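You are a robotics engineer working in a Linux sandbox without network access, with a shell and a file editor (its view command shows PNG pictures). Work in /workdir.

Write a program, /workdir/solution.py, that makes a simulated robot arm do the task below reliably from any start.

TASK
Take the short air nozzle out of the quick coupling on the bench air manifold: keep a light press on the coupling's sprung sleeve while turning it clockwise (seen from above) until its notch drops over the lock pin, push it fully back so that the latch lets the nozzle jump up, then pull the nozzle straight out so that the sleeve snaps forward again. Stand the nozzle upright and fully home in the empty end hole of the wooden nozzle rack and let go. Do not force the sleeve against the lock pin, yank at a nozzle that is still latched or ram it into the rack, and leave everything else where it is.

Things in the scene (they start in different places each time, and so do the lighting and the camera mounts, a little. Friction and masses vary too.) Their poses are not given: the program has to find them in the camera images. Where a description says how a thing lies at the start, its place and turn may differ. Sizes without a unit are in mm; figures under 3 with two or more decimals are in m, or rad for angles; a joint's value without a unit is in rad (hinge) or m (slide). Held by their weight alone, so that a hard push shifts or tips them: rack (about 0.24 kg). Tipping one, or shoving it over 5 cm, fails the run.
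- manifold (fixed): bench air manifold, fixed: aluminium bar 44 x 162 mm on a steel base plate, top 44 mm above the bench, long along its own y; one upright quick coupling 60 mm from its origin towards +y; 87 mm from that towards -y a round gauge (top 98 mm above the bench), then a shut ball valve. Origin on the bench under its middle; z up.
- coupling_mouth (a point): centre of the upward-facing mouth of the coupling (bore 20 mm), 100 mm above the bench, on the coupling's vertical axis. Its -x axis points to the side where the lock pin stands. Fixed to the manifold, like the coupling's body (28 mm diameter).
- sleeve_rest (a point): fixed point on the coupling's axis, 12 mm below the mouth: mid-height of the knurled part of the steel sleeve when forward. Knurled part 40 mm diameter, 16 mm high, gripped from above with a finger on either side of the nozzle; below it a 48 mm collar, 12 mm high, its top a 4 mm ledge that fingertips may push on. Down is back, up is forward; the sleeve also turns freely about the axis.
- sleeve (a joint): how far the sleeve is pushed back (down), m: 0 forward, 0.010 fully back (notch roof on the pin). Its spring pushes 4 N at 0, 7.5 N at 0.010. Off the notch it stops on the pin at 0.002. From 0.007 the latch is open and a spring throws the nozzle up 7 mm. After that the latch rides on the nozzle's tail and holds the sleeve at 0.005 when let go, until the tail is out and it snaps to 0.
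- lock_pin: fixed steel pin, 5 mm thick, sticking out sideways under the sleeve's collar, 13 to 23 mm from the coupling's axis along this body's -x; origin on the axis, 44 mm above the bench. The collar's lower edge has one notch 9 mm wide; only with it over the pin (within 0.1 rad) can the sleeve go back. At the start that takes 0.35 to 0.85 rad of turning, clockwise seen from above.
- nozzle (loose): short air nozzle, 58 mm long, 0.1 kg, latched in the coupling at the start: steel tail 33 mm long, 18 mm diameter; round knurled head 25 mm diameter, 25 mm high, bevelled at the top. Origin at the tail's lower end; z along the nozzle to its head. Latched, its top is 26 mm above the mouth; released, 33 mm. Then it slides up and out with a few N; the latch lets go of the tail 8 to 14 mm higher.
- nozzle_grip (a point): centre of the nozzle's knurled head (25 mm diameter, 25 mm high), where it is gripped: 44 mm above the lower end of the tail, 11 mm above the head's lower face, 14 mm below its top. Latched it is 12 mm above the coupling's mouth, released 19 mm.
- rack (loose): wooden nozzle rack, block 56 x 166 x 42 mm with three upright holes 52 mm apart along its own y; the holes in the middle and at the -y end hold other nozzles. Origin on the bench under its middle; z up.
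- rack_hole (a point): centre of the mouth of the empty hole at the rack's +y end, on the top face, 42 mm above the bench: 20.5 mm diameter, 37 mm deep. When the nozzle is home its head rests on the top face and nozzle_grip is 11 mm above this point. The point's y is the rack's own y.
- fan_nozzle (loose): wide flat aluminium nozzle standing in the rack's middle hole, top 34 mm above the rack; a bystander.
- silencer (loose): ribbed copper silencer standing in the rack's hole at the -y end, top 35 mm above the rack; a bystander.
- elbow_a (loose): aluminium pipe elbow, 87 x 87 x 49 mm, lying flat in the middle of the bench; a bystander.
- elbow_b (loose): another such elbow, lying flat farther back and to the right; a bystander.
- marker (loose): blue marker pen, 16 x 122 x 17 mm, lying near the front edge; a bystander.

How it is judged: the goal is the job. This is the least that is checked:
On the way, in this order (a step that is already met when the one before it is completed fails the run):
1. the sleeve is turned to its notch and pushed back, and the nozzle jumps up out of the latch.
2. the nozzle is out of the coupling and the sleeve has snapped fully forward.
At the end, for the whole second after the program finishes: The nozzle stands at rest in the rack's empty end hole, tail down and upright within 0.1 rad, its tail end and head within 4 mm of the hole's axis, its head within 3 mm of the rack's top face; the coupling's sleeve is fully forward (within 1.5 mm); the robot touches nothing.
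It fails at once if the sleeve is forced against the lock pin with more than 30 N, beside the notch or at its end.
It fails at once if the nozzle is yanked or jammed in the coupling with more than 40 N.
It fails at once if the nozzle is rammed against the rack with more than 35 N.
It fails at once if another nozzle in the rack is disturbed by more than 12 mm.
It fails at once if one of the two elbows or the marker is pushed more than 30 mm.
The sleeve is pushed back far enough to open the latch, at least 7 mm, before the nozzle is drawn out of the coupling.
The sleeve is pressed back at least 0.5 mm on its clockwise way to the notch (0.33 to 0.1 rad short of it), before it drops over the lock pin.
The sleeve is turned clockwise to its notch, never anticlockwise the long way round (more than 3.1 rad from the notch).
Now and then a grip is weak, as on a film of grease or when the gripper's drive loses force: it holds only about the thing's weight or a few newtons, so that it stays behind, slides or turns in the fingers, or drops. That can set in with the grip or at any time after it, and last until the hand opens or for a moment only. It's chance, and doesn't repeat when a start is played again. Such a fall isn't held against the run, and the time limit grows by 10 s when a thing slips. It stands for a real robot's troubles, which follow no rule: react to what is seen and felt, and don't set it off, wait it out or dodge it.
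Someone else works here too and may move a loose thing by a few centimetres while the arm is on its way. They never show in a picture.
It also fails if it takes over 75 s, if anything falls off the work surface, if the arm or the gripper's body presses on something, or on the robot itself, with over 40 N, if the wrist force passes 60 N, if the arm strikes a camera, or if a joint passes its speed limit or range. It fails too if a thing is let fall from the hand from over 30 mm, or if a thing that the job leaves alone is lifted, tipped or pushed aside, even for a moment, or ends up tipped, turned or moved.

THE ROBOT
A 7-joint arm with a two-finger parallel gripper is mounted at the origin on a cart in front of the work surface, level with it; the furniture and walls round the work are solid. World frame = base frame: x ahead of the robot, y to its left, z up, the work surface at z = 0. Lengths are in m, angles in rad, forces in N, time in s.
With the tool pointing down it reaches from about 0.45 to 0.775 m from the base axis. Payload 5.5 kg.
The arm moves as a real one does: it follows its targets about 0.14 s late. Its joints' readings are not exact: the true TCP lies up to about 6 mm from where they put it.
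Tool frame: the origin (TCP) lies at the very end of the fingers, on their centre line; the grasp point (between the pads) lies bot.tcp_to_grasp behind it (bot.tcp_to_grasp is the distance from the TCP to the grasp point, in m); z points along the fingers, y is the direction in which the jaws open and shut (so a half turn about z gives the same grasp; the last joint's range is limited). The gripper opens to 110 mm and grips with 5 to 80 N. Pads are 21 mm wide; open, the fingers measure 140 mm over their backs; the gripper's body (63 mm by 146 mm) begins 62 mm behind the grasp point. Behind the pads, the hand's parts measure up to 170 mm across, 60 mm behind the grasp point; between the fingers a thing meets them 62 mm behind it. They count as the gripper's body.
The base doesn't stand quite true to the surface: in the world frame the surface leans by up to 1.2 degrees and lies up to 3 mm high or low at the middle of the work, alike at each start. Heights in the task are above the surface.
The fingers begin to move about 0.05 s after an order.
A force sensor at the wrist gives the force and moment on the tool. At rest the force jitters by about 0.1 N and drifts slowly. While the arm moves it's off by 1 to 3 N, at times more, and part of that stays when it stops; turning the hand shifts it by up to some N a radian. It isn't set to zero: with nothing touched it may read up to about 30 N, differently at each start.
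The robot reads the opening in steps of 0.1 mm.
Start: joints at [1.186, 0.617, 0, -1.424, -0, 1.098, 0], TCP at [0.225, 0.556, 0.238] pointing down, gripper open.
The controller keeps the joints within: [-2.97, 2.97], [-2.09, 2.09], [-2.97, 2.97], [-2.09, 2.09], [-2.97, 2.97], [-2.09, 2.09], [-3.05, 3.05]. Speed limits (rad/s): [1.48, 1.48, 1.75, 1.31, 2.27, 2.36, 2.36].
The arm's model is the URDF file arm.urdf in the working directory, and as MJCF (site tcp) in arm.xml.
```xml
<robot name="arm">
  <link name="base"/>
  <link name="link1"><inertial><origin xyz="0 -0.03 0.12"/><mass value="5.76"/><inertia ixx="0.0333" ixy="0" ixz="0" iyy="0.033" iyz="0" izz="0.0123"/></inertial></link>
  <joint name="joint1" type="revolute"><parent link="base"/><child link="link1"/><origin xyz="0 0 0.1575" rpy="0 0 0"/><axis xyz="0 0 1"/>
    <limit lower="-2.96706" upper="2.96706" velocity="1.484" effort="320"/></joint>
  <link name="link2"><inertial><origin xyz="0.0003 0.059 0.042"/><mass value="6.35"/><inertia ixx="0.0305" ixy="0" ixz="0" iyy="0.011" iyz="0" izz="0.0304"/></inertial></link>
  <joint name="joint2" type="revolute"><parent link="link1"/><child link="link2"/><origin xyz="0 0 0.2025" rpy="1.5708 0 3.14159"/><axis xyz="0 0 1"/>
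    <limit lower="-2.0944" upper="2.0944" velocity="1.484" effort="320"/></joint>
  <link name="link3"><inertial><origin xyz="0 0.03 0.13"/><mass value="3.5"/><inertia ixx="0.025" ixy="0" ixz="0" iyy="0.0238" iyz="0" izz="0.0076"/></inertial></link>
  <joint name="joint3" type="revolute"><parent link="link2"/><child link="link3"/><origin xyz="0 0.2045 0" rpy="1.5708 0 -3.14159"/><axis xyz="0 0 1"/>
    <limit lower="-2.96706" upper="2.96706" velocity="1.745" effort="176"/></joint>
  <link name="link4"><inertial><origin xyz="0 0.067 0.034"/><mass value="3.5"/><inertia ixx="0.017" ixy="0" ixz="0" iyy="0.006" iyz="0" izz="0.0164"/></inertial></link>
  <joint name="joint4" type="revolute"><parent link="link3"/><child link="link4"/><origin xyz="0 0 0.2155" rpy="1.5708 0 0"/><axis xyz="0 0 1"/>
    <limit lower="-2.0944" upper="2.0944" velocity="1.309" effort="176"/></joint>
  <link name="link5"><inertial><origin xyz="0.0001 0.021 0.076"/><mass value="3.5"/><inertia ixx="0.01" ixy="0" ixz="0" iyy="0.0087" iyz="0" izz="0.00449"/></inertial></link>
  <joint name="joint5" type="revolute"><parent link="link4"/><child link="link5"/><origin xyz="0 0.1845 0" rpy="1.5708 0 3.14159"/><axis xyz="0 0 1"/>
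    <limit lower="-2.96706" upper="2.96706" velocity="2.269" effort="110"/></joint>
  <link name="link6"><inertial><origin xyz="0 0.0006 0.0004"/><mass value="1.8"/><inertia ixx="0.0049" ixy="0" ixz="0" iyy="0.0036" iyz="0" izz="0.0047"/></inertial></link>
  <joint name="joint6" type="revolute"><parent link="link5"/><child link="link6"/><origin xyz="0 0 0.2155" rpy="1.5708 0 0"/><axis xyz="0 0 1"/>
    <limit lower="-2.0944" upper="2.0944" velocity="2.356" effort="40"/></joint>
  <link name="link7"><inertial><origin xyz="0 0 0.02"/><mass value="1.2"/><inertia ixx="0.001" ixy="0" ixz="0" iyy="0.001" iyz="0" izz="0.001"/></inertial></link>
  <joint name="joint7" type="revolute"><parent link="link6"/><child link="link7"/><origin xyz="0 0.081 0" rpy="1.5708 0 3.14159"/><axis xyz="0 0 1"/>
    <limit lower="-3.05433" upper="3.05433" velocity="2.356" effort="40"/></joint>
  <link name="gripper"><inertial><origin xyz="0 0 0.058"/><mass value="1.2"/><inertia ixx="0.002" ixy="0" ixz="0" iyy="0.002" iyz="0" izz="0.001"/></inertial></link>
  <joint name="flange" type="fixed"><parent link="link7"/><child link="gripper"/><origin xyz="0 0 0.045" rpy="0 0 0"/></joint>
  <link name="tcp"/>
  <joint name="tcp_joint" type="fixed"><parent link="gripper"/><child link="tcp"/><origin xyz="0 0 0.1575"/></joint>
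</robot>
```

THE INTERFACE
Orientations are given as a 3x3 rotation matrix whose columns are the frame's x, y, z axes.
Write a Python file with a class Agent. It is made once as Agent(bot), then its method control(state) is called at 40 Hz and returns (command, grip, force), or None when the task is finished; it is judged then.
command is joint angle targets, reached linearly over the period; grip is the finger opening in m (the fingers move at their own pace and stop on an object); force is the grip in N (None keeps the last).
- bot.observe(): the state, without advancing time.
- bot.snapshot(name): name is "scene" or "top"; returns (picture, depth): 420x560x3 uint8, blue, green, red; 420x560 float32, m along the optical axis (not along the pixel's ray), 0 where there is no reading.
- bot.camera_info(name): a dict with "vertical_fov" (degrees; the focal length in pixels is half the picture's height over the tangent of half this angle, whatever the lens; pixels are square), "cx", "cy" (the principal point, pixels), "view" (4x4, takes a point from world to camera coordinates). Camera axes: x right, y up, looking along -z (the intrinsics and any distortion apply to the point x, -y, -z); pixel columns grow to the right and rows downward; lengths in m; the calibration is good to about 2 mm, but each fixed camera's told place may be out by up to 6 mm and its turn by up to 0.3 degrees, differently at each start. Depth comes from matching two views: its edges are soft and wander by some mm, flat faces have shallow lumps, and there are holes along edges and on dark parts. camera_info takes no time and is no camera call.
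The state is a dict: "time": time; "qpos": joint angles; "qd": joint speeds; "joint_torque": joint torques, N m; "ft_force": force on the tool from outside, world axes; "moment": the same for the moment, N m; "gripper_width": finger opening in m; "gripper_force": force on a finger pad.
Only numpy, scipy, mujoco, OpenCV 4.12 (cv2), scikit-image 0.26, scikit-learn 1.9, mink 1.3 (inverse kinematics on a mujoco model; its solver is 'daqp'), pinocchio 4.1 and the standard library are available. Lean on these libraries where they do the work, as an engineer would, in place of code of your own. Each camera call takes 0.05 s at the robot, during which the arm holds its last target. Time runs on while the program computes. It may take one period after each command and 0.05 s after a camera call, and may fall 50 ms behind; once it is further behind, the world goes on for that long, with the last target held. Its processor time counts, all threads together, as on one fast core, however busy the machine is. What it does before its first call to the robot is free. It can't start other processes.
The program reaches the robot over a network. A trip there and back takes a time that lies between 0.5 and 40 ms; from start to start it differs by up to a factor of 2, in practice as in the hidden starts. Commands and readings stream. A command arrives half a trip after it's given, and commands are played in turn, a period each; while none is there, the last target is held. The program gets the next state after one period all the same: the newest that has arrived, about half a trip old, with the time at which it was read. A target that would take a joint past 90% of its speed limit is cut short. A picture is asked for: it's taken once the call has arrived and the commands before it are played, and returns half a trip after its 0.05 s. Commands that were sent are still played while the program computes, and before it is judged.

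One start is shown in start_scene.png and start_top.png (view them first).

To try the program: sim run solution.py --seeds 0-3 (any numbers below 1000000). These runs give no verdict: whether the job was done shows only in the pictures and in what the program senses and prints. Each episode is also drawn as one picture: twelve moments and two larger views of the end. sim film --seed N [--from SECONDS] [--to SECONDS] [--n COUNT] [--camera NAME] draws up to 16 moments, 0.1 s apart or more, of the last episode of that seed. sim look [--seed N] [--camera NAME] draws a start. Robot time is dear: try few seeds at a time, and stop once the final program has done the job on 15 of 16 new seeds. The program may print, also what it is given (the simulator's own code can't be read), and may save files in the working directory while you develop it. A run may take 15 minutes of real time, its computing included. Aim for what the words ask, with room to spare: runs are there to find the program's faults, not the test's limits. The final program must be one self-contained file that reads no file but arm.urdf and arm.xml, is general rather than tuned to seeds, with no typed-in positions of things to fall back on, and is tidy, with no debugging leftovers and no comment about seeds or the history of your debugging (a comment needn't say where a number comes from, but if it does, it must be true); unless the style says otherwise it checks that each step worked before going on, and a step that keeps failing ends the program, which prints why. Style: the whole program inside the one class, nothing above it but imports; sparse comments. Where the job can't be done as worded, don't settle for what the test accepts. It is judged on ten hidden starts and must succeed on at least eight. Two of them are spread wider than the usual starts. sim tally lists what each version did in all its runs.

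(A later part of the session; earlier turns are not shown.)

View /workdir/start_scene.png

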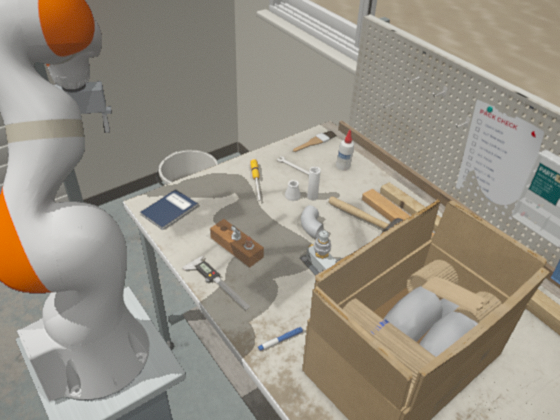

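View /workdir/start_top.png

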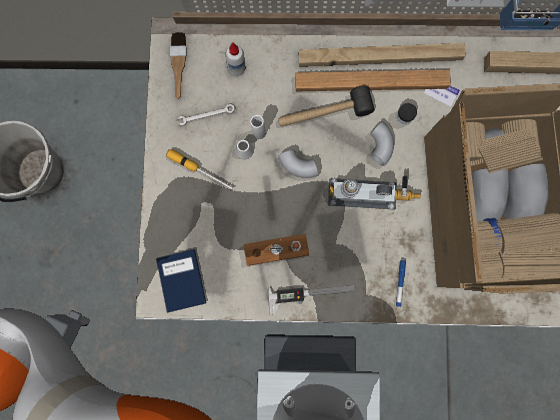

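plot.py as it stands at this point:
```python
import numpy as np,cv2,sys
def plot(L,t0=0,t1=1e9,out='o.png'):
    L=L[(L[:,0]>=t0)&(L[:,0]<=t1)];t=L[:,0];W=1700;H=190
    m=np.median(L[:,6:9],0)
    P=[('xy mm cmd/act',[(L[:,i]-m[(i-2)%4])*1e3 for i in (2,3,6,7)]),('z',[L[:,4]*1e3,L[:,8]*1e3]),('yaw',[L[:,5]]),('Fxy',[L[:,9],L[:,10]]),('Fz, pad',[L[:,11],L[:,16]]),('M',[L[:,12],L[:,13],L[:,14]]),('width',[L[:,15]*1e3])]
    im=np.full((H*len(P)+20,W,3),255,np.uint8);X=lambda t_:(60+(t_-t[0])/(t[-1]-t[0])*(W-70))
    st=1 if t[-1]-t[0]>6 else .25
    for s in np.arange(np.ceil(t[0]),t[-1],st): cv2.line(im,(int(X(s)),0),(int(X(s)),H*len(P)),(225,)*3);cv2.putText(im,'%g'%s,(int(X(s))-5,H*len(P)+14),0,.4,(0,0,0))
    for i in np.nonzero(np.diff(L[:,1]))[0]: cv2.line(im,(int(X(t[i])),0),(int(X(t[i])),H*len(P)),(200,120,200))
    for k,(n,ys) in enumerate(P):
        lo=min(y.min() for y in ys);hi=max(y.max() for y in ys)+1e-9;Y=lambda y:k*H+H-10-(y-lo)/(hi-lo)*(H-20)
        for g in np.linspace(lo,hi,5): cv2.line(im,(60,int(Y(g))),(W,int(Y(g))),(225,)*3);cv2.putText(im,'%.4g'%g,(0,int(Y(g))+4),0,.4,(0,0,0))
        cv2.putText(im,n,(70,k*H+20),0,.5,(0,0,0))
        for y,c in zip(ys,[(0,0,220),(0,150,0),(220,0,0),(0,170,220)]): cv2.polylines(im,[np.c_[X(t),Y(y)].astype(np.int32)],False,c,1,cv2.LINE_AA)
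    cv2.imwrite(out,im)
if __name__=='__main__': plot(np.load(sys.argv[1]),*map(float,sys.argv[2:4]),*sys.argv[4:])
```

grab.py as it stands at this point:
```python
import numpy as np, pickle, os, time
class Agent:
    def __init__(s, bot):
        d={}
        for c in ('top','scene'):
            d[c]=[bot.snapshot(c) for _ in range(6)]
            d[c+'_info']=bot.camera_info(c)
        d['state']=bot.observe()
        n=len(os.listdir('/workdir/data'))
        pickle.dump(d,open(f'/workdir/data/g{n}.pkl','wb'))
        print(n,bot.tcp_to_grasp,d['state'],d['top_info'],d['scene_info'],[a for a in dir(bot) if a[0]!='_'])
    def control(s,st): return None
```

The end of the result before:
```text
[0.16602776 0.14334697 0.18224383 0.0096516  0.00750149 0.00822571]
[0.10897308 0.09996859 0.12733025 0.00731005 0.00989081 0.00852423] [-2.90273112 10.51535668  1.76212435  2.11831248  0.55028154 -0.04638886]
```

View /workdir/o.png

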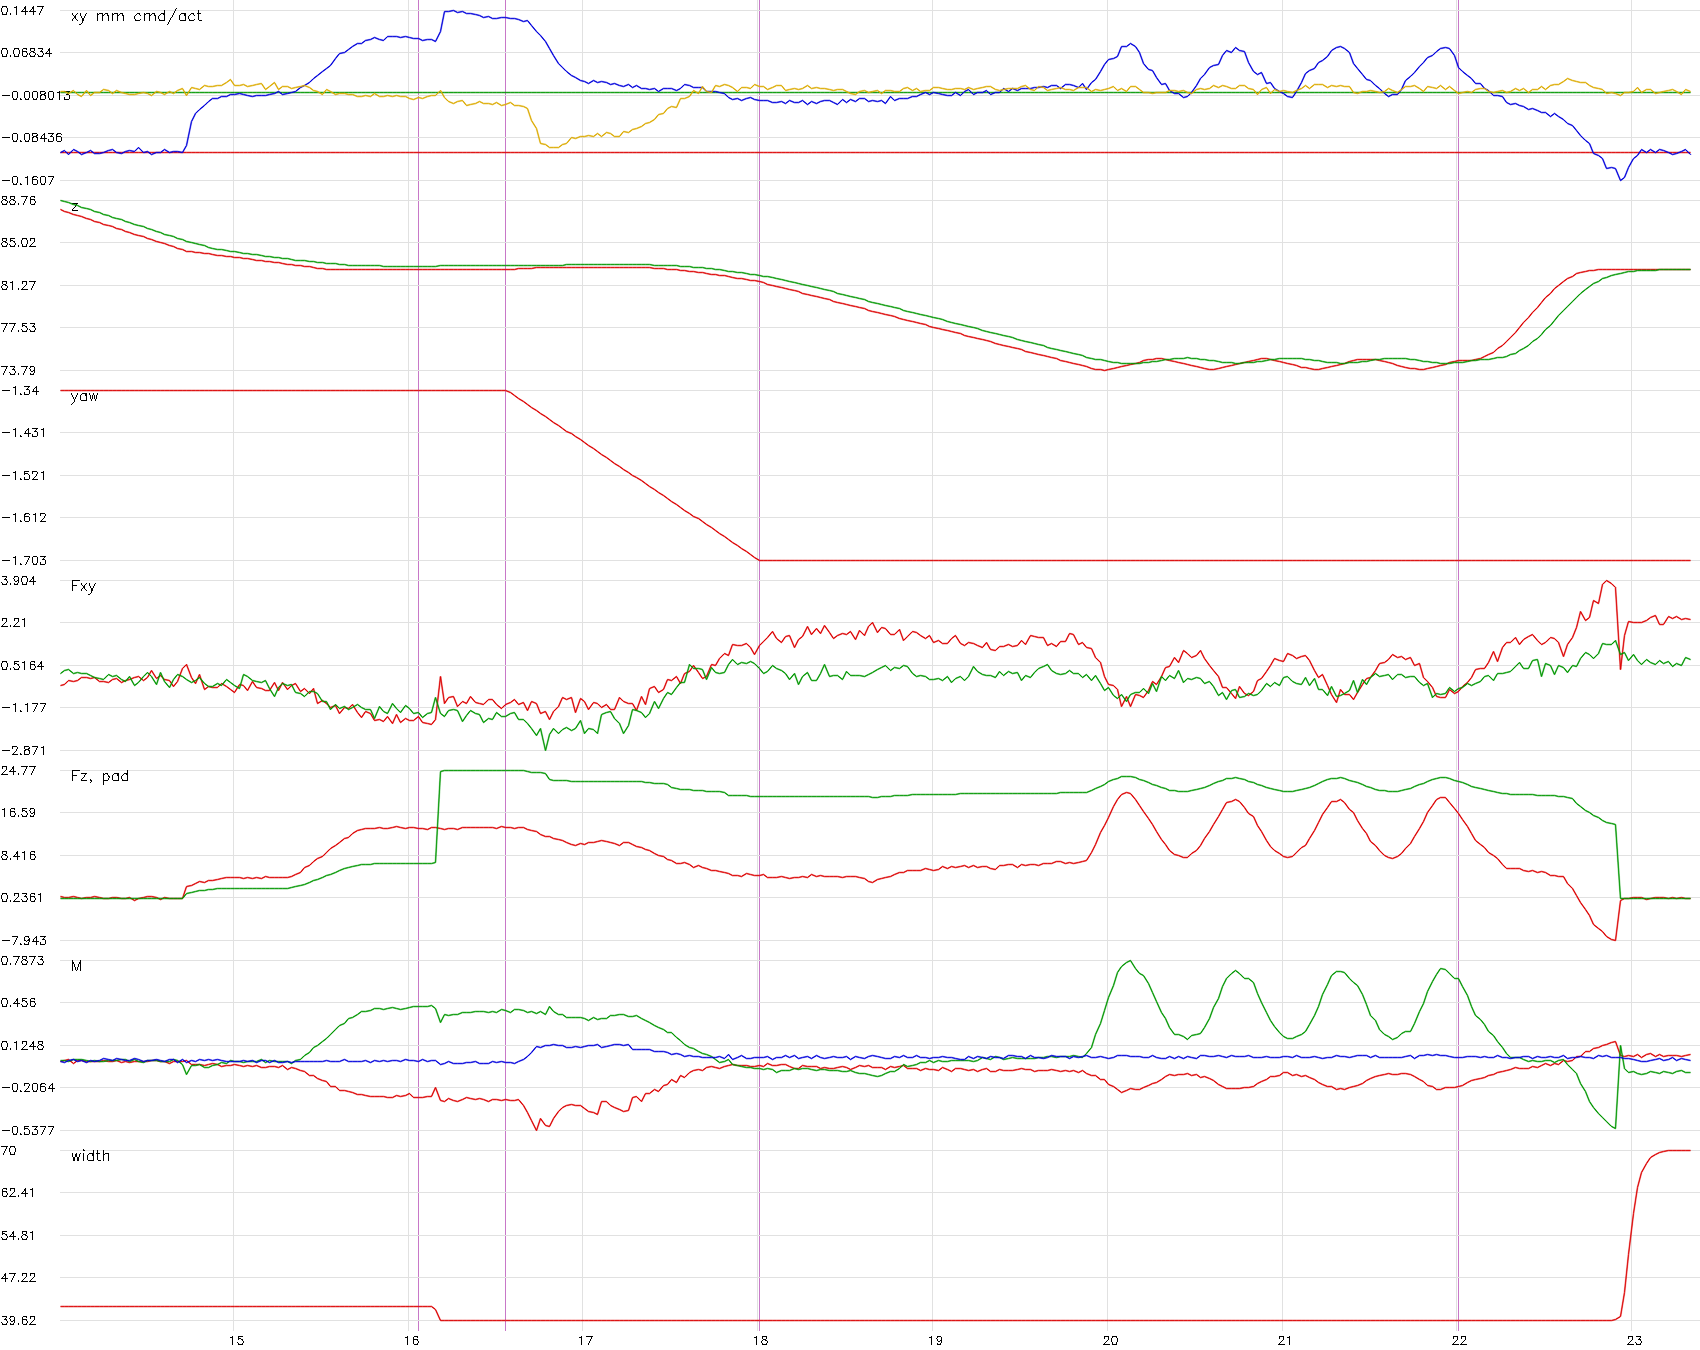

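```bash
cd /workdir; cat > solution.py <<'E'
import cv2
import mink
import mujoco
import numpy as np
from scipy import ndimage
from scipy.spatial.transform import Rotation


class Agent:
    """Unlatches the nozzle from the quick coupling and stands it in the rack.

    The steps are generators that yield one command a period. Positions and
    forces are in the base frame, turned so that z is normal to the bench.
    """

    class Failure(Exception):
        pass

    DT = 0.025
    UP = np.array([0.0, 0.0, 1.0])
    AREA = (0.30, 0.86, -0.36, 0.50)  # searched part of the bench: x, x, y, y
    CELL = 0.004
    SENSOR_TO_TCP = 0.2025

    # Heights above the bench.
    LEDGE = 0.080
    HEAD_RELEASED = 0.108  # the head's lower face
    RACK_TOP = 0.042
    TRAVEL = 0.170

    BAR_TO_COUPLING = 0.041
    RACK_TO_HOLE = 0.052
    TAIL = 0.033
    TIP_CLEARANCE = 0.004  # fingertips above the head's lower face

    def __init__(self, bot):
        self.bot = bot
        model = mujoco.MjModel.from_xml_path("arm.xml")
        self.goal = mink.Configuration(model)
        self.actual = mink.Configuration(model)
        self.tool_task = mink.FrameTask("tcp", "site", 1.0, 0.3)
        self.elbow_task = mink.PostureTask(model, [0, 0, 0.05, 0, 0, 0, 0])
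        self.elbow_task.set_target(np.zeros(7))
        self.limits = [mink.ConfigurationLimit(model, min_distance_from_limits=0.02)]
        self.grip, self.squeeze = 0.075, 10.0
        self.zero = np.zeros(6)
        self.program = self.run()

    def control(self, state):
        self.state = state
        return next(self.program, None)

    # The job

    def run(self):
        try:
            self.survey()
            yield from self.find_sleeve()
            yield from self.release_latch()
            yield from self.pull_nozzle()
            yield from self.stand_in_rack()
            print("Done: the nozzle stands in the rack.")
        except self.Failure as reason:
            print(f"Stopped: {reason}.")

    def survey(self):
        view = self.picture("top", 3)
        a, b, _ = self.plane = self.fit_bench(view)
        self.bench = Rotation.from_rotvec([b, -a, 0]).as_matrix()
        maps = self.maps(view)
        cost, pose = self.match(maps, self.manifold_shape)
        if cost > 0.3:
            raise self.Failure("the manifold is not in the picture")
        pose = self.fit_edges(view, pose, self.rectangle(0.022, 0.081, 0.044))
        self.seen_coupling = self.place(pose, [0, self.BAR_TO_COUPLING, 0]) @ self.bench
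        self.manifold_yaw = pose[2]
        self.find_rack(view, maps)
        self.goal.update(self.state["qpos"])
        tool = self.sense()
        self.pos, self.yaw = self.tcp, np.arctan2(tool[1, 0], tool[0, 0])

    def find_sleeve(self):
        """Feels for the coupling's axis and the collar's ledge, which also ties the camera to the arm."""
        base = self.seen_coupling.copy()
        base[2] = self.bench[:, 2] @ [np.mean(self.AREA[:2]), np.mean(self.AREA[2:]), 0]
        yaw = self.jaws_along(self.manifold_yaw, base)
        yield from self.move(base + self.TRAVEL * self.UP, yaw - np.pi / 4, speed=0.3)
        yield from self.tare()
        knurl = base + (self.LEDGE + 0.009) * self.UP
        if (yield from self.move(knurl, speed=0.07, until=lambda: self.load[2] > 8)):
            raise self.Failure("the fingers met something above the sleeve")
        yield from self.centre_jaws()
        yield from self.move(self.pos, yaw + np.pi / 4)
        yield from self.centre_jaws()
        self.grip = 0.042
        yield from self.tare()
        if not (yield from self.lower(self.pos[2] - 0.02, 0.007, 2.0)):
            raise self.Failure("the collar's ledge was not felt")
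        self.coupling = np.r_[self.pos[:2], self.tcp[2] + 0.0002 - self.LEDGE]
        self.camera_to_arm = self.coupling - self.seen_coupling

    def centre_jaws(self):
        yield from self.tare()
        self.grip, self.squeeze = 0.03, 6.0
        yield from self.wait(0.35)
        jaws = np.array([np.sin(self.yaw), -np.cos(self.yaw), 0])
        calm = 0
        for _ in range(160):
            push = self.load[:3] @ jaws
            self.pos = self.pos + jaws * 0.0006 * push * self.DT
            calm = calm + 1 if abs(push) < 0.8 else 0
            if calm > 8:
                break
            yield from self.tick()
        if calm <= 8 or not 0.037 < self.width < 0.050:
            raise self.Failure("the fingers did not centre on the sleeve")
        self.grip = 0.066
        yield from self.wait(0.15)

    def sleeve_depth(self):
        return self.coupling[2] + self.LEDGE - self.tcp[2]

    def release_latch(self):
        start = self.yaw
        for _ in range(4):
            yield from self.turn_and_push()
            self.grip = 0.043
            yield from self.wait(0.2)
            pushed = self.sleeve_depth() > 0.0085
            # An opened latch holds the sleeve 5 mm back, clear of the fingertips.
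            yield from self.move(self.coupling + (self.LEDGE - 0.003) * self.UP, speed=0.02)
            yield from self.wait(0.2)
            held = (yield from self.wait(0.1))[2]
            self.grip = 0.055
            yield from self.move(self.coupling + (self.LEDGE + 0.003) * self.UP)
            yield from self.wait(0.1)
            if pushed and held - (yield from self.wait(0.1))[2] < 2.0:
                return
            yield from self.move(self.pos, start)
            self.grip = 0.042
            yield from self.tare()
        raise self.Failure("the sleeve did not go back and open the latch")

    def turn_and_push(self):
        yield from self.lower(self.coupling[2] + self.LEDGE - 0.0105, 0.003, 7.0)
        self.grip, self.squeeze = 0.03, 10.0
        yield from self.wait(0.2)
        pin, last_yaw = self.sleeve_depth(), self.yaw - 1.15
        for _ in range(400):
            depth, press = self.sleeve_depth(), self.load[2]
            if depth > 0.0085 and press > 10.5 or self.yaw < last_yaw or abs(self.load[5]) > 0.35:
                return
            dropping = depth > min(pin, 0.0025) + 0.0012
            if dropping and press < 9.5:
                sink = 0.005 if depth < 0.008 else 0.002
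            else:
                sink = np.clip(0.0003 * ((11.5 if dropping else 10.0) - press), -0.003, 0.003)
                if depth < 0.006:
                    self.yaw -= (0.1 if dropping else 0.22) * self.DT
            self.pos = self.pos - sink * self.DT * self.UP
            yield from self.tick()

    def holding(self):
        return 0.022 < self.width < 0.028

    def pull_nozzle(self):
        head = self.coupling + (self.HEAD_RELEASED + self.TIP_CLEARANCE) * self.UP
        yaw = self.jaws_along(self.rack[2], self.hole())
        for _ in range(4):
            self.grip = 0.055
            yield from self.move(head, yaw)
            yield from self.tare()
            self.grip, self.squeeze = 0.0, 25.0
            yield from self.wait(0.4)
            if not self.holding():
                raise self.Failure("the nozzle's head is not between the fingers")
            for _ in range(round(0.030 / 0.012 / self.DT)):
                self.pos = self.pos + self.DT * np.r_[0.0003 * self.load[:2], 0.012]
                yield from self.tick()
                if self.load[2] < -14:
                    self.grip = 0.055
                    yield from self.wait(0.3)
                    raise self.Failure("the nozzle is stuck in the coupling")
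            yield from self.move(np.r_[self.pos[:2], self.coupling[2] + self.TRAVEL], speed=0.05)
            if self.holding():
                return
        raise self.Failure("the nozzle keeps slipping out of the fingers")

    def hole(self):
        return self.place(self.rack, [0, self.RACK_TO_HOLE, self.RACK_TOP]) @ self.bench + self.camera_to_arm

    def stand_in_rack(self):
        hang = self.TAIL + self.TIP_CLEARANCE
        for _ in range(3):
            hole = self.hole()
            yield from self.move(np.r_[hole[:2], self.pos[2]], self.jaws_along(self.rack[2], hole), speed=0.15)
            yield from self.move(hole + (hang + 0.024) * self.UP, speed=0.1)
            yield from self.wait(0.2)
            if not self.holding():
                raise self.Failure("the nozzle fell")
            if not self.rack_moved():
                break
            yield from self.look_again()
        yield from self.tare()
        yield from self.lower(hole[2] + hang + 0.006, 0.012, 2.0)
        for _ in range(12):
            if not (yield from self.lower(hole[2] + hang - 0.008, 0.005, 2.0)):
                break
            rim = self.tcp[2]
            loaded = yield from self.lean(6.0)
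            yield from self.move(np.r_[self.pos[:2], rim + 0.0015])
            yield from self.wait(0.2)
            free = yield from self.wait(0.2)
            force, moment = np.split(loaded - free, 2)
            lever = self.SENSOR_TO_TCP + rim - hole[2]
            contact = np.array([-moment[1] - lever * force[0], moment[0] - lever * force[1], 0]) / force[2]
            print("peck", (rim - hole[2] - hang) * 1e3, force.round(2), (contact * 1e3).round(1))
            self.zero = self.zero + free
            yield from self.move(self.pos - 0.0015 * contact / np.linalg.norm(contact))
        else:
            raise self.Failure("the tail did not enter the hole")
        for _ in range(240):
            sink = 0.012 if self.tcp[2] > hole[2] + self.TIP_CLEARANCE + 0.006 else 0.005
            self.pos = self.pos + self.DT * np.r_[0.0004 * self.load[:2], -sink]
            yield from self.tick()
            if self.load[2] > 5:
                break
        self.pos[2] = self.tcp[2]
        print("home", ((self.tcp - hole) * 1e3).round(1))
        yield from self.wait(0.2)
        self.grip = 0.05
        yield from self.wait(0.4)
        yield from self.look_again()

    def look_again(self):
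        """Takes the arm out of the top camera's line to the rack and finds the rack anew."""
        yield from self.move(np.r_[self.pos[:2], self.coupling[2] + self.TRAVEL], speed=0.15)
        eye = self.views["top"]["eye"]
        aside = self.rack[1] + 0.32 * np.sign(eye[1] - self.rack[1])
        wrist_height = self.TRAVEL + 0.284
        y = eye[1] + (aside - eye[1]) * (1 - wrist_height / eye[2])
        yield from self.move([np.mean(self.AREA[:2]) - 0.05, y, self.pos[2]], speed=0.2)
        yield from self.wait(0.2)
        view = self.picture("top", 3)
        self.find_rack(view, self.maps(view))

    # Motion and touch

    def sense(self):
        self.actual.update(self.state["qpos"])
        tool = self.actual.get_transform_frame_to_world("tcp", "site")
        self.tcp = tool.translation() @ self.bench
        self.load = np.r_[self.state["ft_force"] @ self.bench, self.state["moment"] @ self.bench] - self.zero
        self.width = self.state["gripper_width"]
        return self.bench.T @ tool.rotation().as_matrix()

    def tick(self):
        turn = mink.SO3.from_matrix(self.bench @ Rotation.from_euler("xz", [np.pi, self.yaw]).as_matrix())
        self.tool_task.set_target(mink.SE3.from_rotation_and_translation(turn, self.bench @ self.pos))
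        for _ in range(2):
            step = mink.solve_ik(self.goal, [self.tool_task, self.elbow_task], 1.0, "daqp", 1e-6, limits=self.limits)
            self.goal.integrate_inplace(step, 1.0)
        yield self.goal.q, self.grip, self.squeeze
        self.sense()

    def wait(self, seconds):
        loads = []
        for _ in range(round(seconds / self.DT)):
            yield from self.tick()
            loads.append(self.load)
        return np.mean(loads, axis=0)

    def tare(self):
        yield from self.wait(0.25)
        self.zero = self.zero + (yield from self.wait(0.15))
        self.sense()

    def move(self, pos, yaw=None, speed=0.15, until=None):
        """A smooth move, curved about the base; returns True if `until` cut it short."""
        start, end = (np.array([np.hypot(p[0], p[1]), np.arctan2(p[1], p[0]), p[2], a])
                      for p, a in ((self.pos, self.yaw), (pos, self.yaw if yaw is None else yaw)))
        length, change = np.linalg.norm(pos - self.pos), end - start
        seconds = max(length / speed, 2.5 * length ** 0.5, abs(change[3] - change[1]) / 0.95, 0.1)
        for s in np.linspace(0, 1, round(seconds / self.DT) + 1)[1:]:
            radius, bearing, z, self.yaw = start + change * s ** 3 * (10 - 15 * s + 6 * s * s)
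            self.pos = np.array([radius * np.cos(bearing), radius * np.sin(bearing), z])
            yield from self.tick()
            if until and until():
                return True
        return False

    def lower(self, floor, speed, force):
        """Goes down until `force` is felt (True) or the height `floor` is reached (False)."""
        while self.load[2] < force:
            if self.pos[2] <= floor:
                return False
            self.pos = self.pos - speed * self.DT * self.UP
            yield from self.tick()
        self.pos = np.r_[self.pos[:2], self.tcp[2]]
        return True

    def lean(self, force):
        for _ in range(16):
            self.pos = self.pos + 0.0002 * (self.load[2] - force) * self.DT * self.UP
            yield from self.tick()
        return (yield from self.wait(0.2))

    def jaws_along(self, direction, point):
        """Tool yaw whose jaws open along `direction`, with the last joint nearest to its middle."""
        middle = np.arctan2(point[1], point[0]) - np.pi
        return middle + (direction - middle) % np.pi - np.pi / 2

    # Vision

    def picture(self, name, count):
        shots = [self.bot.snapshot(name) for _ in range(count)]
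        info = self.bot.camera_info(name)
        image = np.mean([s[0] for s in shots], axis=0, dtype=np.float32)
        depths = np.array([s[1] for s in shots])
        depth = depths.sum(0) / np.maximum((depths > 0).sum(0), 1)
        rows, cols = np.indices(depth.shape)
        focal = depth.shape[0] / 2 / np.tan(np.radians(info["vertical_fov"]) / 2)
        rays = np.dstack([(cols - info["cx"]) / focal, (info["cy"] - rows) / focal, -np.ones(depth.shape)])
        pose = np.linalg.inv(info["view"])
        points = (rays * depth[..., None]) @ pose[:3, :3].T + pose[:3, 3]
        x0, x1, y0, y1 = self.AREA
        x, y = points[..., 0], points[..., 1]
        valid = (depth > 0) & (x > x0) & (x < x1) & (y > y0) & (y < y1)
        green, red = image[..., 1], image[..., 2]
        wood = np.clip(((red - green) / (red + green + 10) - 0.07) / 0.06, 0, 1)
        return dict(info, image=image, wood=wood, points=points, valid=valid, focal=focal, eye=pose[:3, 3])

    def fit_bench(self, view):
        points = view["points"][view["valid"]][::3]
        design = np.c_[points[:, :2], np.ones(len(points))]
        plane = np.zeros(3)
        for band in (0.025, 0.012, 0.008, 0.006, 0.005, 0.005):
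            near = abs(points[:, 2] - design @ plane) < band
            plane = np.linalg.lstsq(design[near], points[near, 2], rcond=None)[0]
        return plane

    def height(self, points):
        return points[..., 2] - points[..., :2] @ self.plane[:2] - self.plane[2]

    def place(self, pose, local):
        """World points of a thing that stands on the bench at pose (x, y, yaw)."""
        origin = np.r_[pose[:2], self.plane @ [pose[0], pose[1], 1]]
        return origin + Rotation.from_euler("z", pose[2]).apply(local) @ self.bench.T

    def project(self, view, points):
        x, y, z = (points @ view["view"][:3, :3].T + view["view"][:3, 3]).T
        return np.c_[view["cx"] - view["focal"] * x / z, view["cy"] + view["focal"] * y / z]

    def maps(self, view):
        """Plan view of the bench with two layers: height and the colour of wood."""
        x0, x1, y0, y1 = self.AREA
        points = view["points"][view["valid"]]
        bins = np.arange(x0, x1, self.CELL), np.arange(y0, y1, self.CELL)
        layers = None, np.clip(self.height(points), 0, 0.2), 0.04 * view["wood"][view["valid"]]
        count, *sums = (np.histogram2d(points[:, 0], points[:, 1], bins, weights=w)[0] for w in layers)
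        nearest = tuple(ndimage.distance_transform_edt(count == 0, return_distances=False, return_indices=True))
        return np.dstack([(s / np.maximum(count, 1))[nearest] for s in sums]).astype(np.float32)

    def manifold_shape(self, x, y):
        y_axis = y - self.BAR_TO_COUPLING
        r = np.hypot(x, y_axis)
        gauge = (abs(x) < 0.012) & (abs(y_axis + 0.087) < 0.020)
        bar = (abs(x) < 0.022) & (abs(y) < 0.081)
        height = np.select([r < 0.0125, r < 0.020, r < 0.024, gauge, bar], [0.126, 0.096, 0.080, 0.090, 0.044])
        return height, 0 * height, (abs(x) < 0.040) & (abs(y) < 0.083)

    def rack_shape(self, x, y):
        block = (abs(x) < 0.028) & (abs(y) < 0.083)
        taken = np.minimum(np.hypot(x, y), np.hypot(x, y + self.RACK_TO_HOLE)) < 0.012
        empty = np.hypot(x, y - self.RACK_TO_HOLE) < 0.010
        height = np.select([taken, empty, block], [0.068, 0.010, self.RACK_TOP])
        return height, 0.04 * (block & ~taken), (abs(x) < 0.040) & (abs(y) < 0.095)

    def match(self, maps, shape):
        """Relative misfit and pose of the best match of a shape in the plan view."""
        half = 27
        u, v = (np.indices((2 * half + 1,) * 2) - half) * self.CELL
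        padded = cv2.copyMakeBorder(maps, half, half, half, half, cv2.BORDER_CONSTANT)
        squares = (padded ** 2).sum(2)
        found = []
        for yaw in np.arange(-np.pi, np.pi, np.pi / 24):
            c, s = np.cos(yaw), np.sin(yaw)
            height, wood, mask = (a.astype(np.float32) for a in shape(c * u + s * v, c * v - s * u))
            model = np.dstack([cv2.GaussianBlur(height, (0, 0), 1.0), wood]) * mask[..., None]
            cost = cv2.matchTemplate(squares, mask, cv2.TM_CCORR) - 2 * cv2.matchTemplate(padded, model, cv2.TM_CCORR)
            cell = np.array(np.unravel_index(cost.argmin(), cost.shape))
            found.append((1 + cost.min() / (model ** 2).sum(), np.r_[self.AREA[::2] + (cell + 0.5) * self.CELL, yaw]))
        return min(found, key=lambda f: f[0])

    def rectangle(self, half_x, half_y, z):
        """Outline as rows of point and outward normal."""
        sides = [[s * half_x, t, z, s, 0, 0] for s in (-1, 1) for t in np.linspace(-1, 1, 56) * (half_y - 0.003)]
        ends = [[t, s * half_y, z, 0, s, 0] for s in (-1, 1) for t in np.linspace(-1, 1, 24) * (half_x - 0.003)]
        return np.array(sides + ends)

    def fit_edges(self, view, pose, outline):
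        """Refines a pose to where the colour changes most across its outline."""
        image = cv2.GaussianBlur(view["image"], (0, 0), 0.6)
        local = np.vstack([outline[:, :3] + side * outline[:, 3:] for side in (0.0014, -0.0014)])
        for step, reach in ((0.0015, 5), (0.0005, 2), (0.0002, 2)):
            steps = np.diag([step, step, 12 * step])
            base = self.project(view, self.place(pose, local))
            slopes = np.array([self.project(view, self.place(pose + d, local)) - base for d in steps])
            grid = np.indices((2 * reach + 1,) * 3).reshape(3, -1).T - reach
            pixels = (base + np.tensordot(grid, slopes, 1)).astype(np.float32)
            outer, inner = np.split(cv2.remap(image, pixels, None, cv2.INTER_CUBIC), 2, axis=1)
            contrast = np.sqrt(np.linalg.norm(outer - inner, axis=2) + 4).mean(1)
            pose = pose + grid[contrast.argmax()] @ steps
        return pose

    def find_rack(self, view, maps):
        cost, pose = self.match(maps, self.rack_shape)
        if cost > 0.4:
            raise self.Failure("the rack is not in the picture")
        angles = np.linspace(0, 2 * np.pi, 30, endpoint=False)
        normals = np.c_[np.cos(angles), np.sin(angles), 0 * angles]
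        rim = np.hstack([0.01025 * normals + [0, self.RACK_TO_HOLE, self.RACK_TOP], normals])
        self.rack = self.fit_edges(view, pose, np.vstack([self.rectangle(0.028, 0.083, self.RACK_TOP), rim]))
        self.views = {"top": view, "scene": self.picture("scene", 1)}

    def rack_moved(self):
        """Whether wood has come or gone round the rack, where the arm does not hide it."""
        changed = 0
        for name, before in self.views.items():
            now = self.picture(name, 1)
            mask = abs(now["wood"] - before["wood"]) > 0.6
            for view in (before, now):
                near = np.linalg.norm(view["points"][..., :2] - self.rack[:2], axis=2) < 0.14
                mask &= view["valid"] & near & (self.height(view["points"]) < 0.06)
            changed += ndimage.binary_opening(mask, np.ones((3, 3))).sum()
        print("changed", changed)
        return changed > 30
E
cat > mkdev.py <<'E'
import sys
s=open('solution.py').read().replace('class Agent:','class Base:')
s+='''

import pickle,os,time
class Agent(Base):
    def __init__(self,bot):
        super().__init__(bot)
        self.log=[];self.ph=0;self.pics=[];self.tag='%d_%d'%(time.time()%1e5,os.getpid());print('TAG',self.tag)
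        for n in STEPS:
            if hasattr(self,n): self.wrap(n)
    def wrap(self,n):
        f=getattr(self,n)
        def g(*a,**k):
            self.ph+=1;print('%.1f'%self.state['time'],n)
            r=yield from f(*a,**k)
            self.ph+=1
            return r
        setattr(self,n,g)
    def picture(self,name,count):
        v=super().picture(name,count);self.pics.append((self.state['time'],name,v));return v
    def find_rack(self,*a):
        r=super().find_rack(*a);print('   rack',self.rack.round(4));return r
    def control(self,s):
        r=super().control(s)
        if hasattr(self,'pos'): self.log.append(np.r_[s['time'],self.ph,self.pos,self.yaw,self.tcp,self.load,self.width,s['gripper_force'],self.grip,s['qpos'],s['joint_torque']])
        if r is None or len(self.log)%400==399: np.save('/workdir/logs/%s.npy'%self.tag,np.array(self.log))
        if r is None:
            print('   coupling',getattr(self,'coupling',None),getattr(self,'camera_to_arm',None),'t',s['time'])
            small=lambda v:{k:(x.astype(np.float16) if k in('image','wood') else x.astype(np.float32) if k=='points' else x) for k,x in v.items()}
            pickle.dump(dict(pics=[(t,n,small(v)) for t,n,v in self.pics],**{k:getattr(self,k,None) for k in ('plane','bench','rack','coupling','camera_to_arm','seen_coupling','manifold_yaw')}),open('/workdir/logs/%s.pkl'%self.tag,'wb'))
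        return r
STEPS='find_sleeve release_latch turn_and_push pull_nozzle stand_in_rack look_again find_hole push_home recover pick_up let_go'.split()
'''
if len(sys.argv)>1: s+=open(sys.argv[1]).read()
open('dev.py','w').write(s)
E
mkdir -p logs; python mkdev.py; sim run dev.py --seeds 0-3
```

```text
seed 0: ran (39.44 s, 0.71 s of it while the program computed)
  peaks (forces smoothed over 0.04 s; joint_speed as a share of its limit): {'wrist_N': 13.33, 'joint_speed': 0.75}
  printed:
    TAG 21707_1260
       rack [ 0.5548 -0.139   0.1333]
    0.0 find_sleeve
    11.4 release_latch
    11.4 turn_and_push
    17.7 pull_nozzle
    24.8 stand_in_rack
    changed 0
    home [0.3 0.1 4.1]
    35.2 look_again
       rack [ 0.5515 -0.1397 -3.0119]
    Done: the nozzle stands in the rack.
       coupling [0.51607906 0.12312703 0.00552282] [-0.00300689  0.00139248  0.00293878] t 37.5
seed 1: ran (43.28 s, 0.62 s of it while the program computed)
  peaks (forces smoothed over 0.04 s; joint_speed as a share of its limit): {'wrist_N': 13.79, 'joint_speed': 0.74}
  printed:
    TAG 21707_1262
       rack [ 0.5148  0.1878 -0.0564]
    0.0 find_sleeve
    11.7 release_latch
    11.7 turn_and_push
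    18.1 pull_nozzle
    24.6 stand_in_rack
    changed 0
    peck -4.1130909420726 [-0.83 -0.06  1.52] [7.  9.4 0. ]
    peck -4.514891381132327 [-0.04  1.01  0.57] [ 53.1 -24.    0. ]
    home [-2.4 -0.4  2.8]
    38.9 look_again
       rack [0.5148 0.1883 3.0875]
    Done: the nozzle stands in the rack.
       coupling [ 0.55651192 -0.02497639  0.00654926] [ 0.00512424 -0.00450982  0.00792447] t 41.4583
seed 2: ran (44.52 s, 0.66 s of it while the program computed)
  peaks (forces smoothed over 0.04 s; joint_speed as a share of its limit): {'wrist_N': 19.58, 'joint_speed': 0.74}
  printed:
    TAG 21707_1264
       rack [ 0.6123 -0.099  -0.2654]
    0.0 find_sleeve
    11.8 release_latch
    11.8 turn_and_push
    19.0 pull_nozzle
    27.7 stand_in_rack
    changed 0
    peck -2.524582361585384 [ 0.97 -0.13  2.12] [-11.3 -16.    0. ]
    home [1.2 1.  4.4]
    40.3 look_again
       rack [ 0.6128 -0.0983  2.8786]
    Done: the nozzle stands in the rack.
       coupling [0.51755109 0.23544287 0.00374109] [-0.00488103  0.00072292  0.00101096] t 42.6167
seed 3: ran (43.18 s, 0.68 s of it while the program computed)
  peaks (forces smoothed over 0.04 s; joint_speed as a share of its limit): {'wrist_N': 12.96, 'joint_speed': 0.76}
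  printed:
    TAG 21707_1269
       rack [ 0.5292  0.222  -0.2174]
    0.0 find_sleeve
    12.8 release_latch
    12.8 turn_and_push
    21.1 pull_nozzle
    28.1 stand_in_rack
    changed 0
    home [-0.  -0.   6.2]
    38.7 look_again
       rack [0.5276 0.2188 2.9326]
    Done: the nozzle stands in the rack.
       coupling [0.43700167 0.00629027 0.00601476] [ 0.00081143  0.00590451 -0.00037581] t 41.2833
seed 0 drawn, picture: /workdir/pics/film_13_0.png
seed 1 drawn, picture: /workdir/pics/film_13_1.png
seed 2 drawn, picture: /workdir/pics/film_13_2.png
seed 3 drawn, picture: /workdir/pics/film_13_3.png
4 run
```

```bash
cd /workdir; python plot.py logs/21707_1262.npy 30.5 40 o.png; python plot.py logs/21707_1264.npy 11 30 o2.png
```

View /workdir/o.png

View /workdir/o2.png

View /workdir/pics/film_13_1.png

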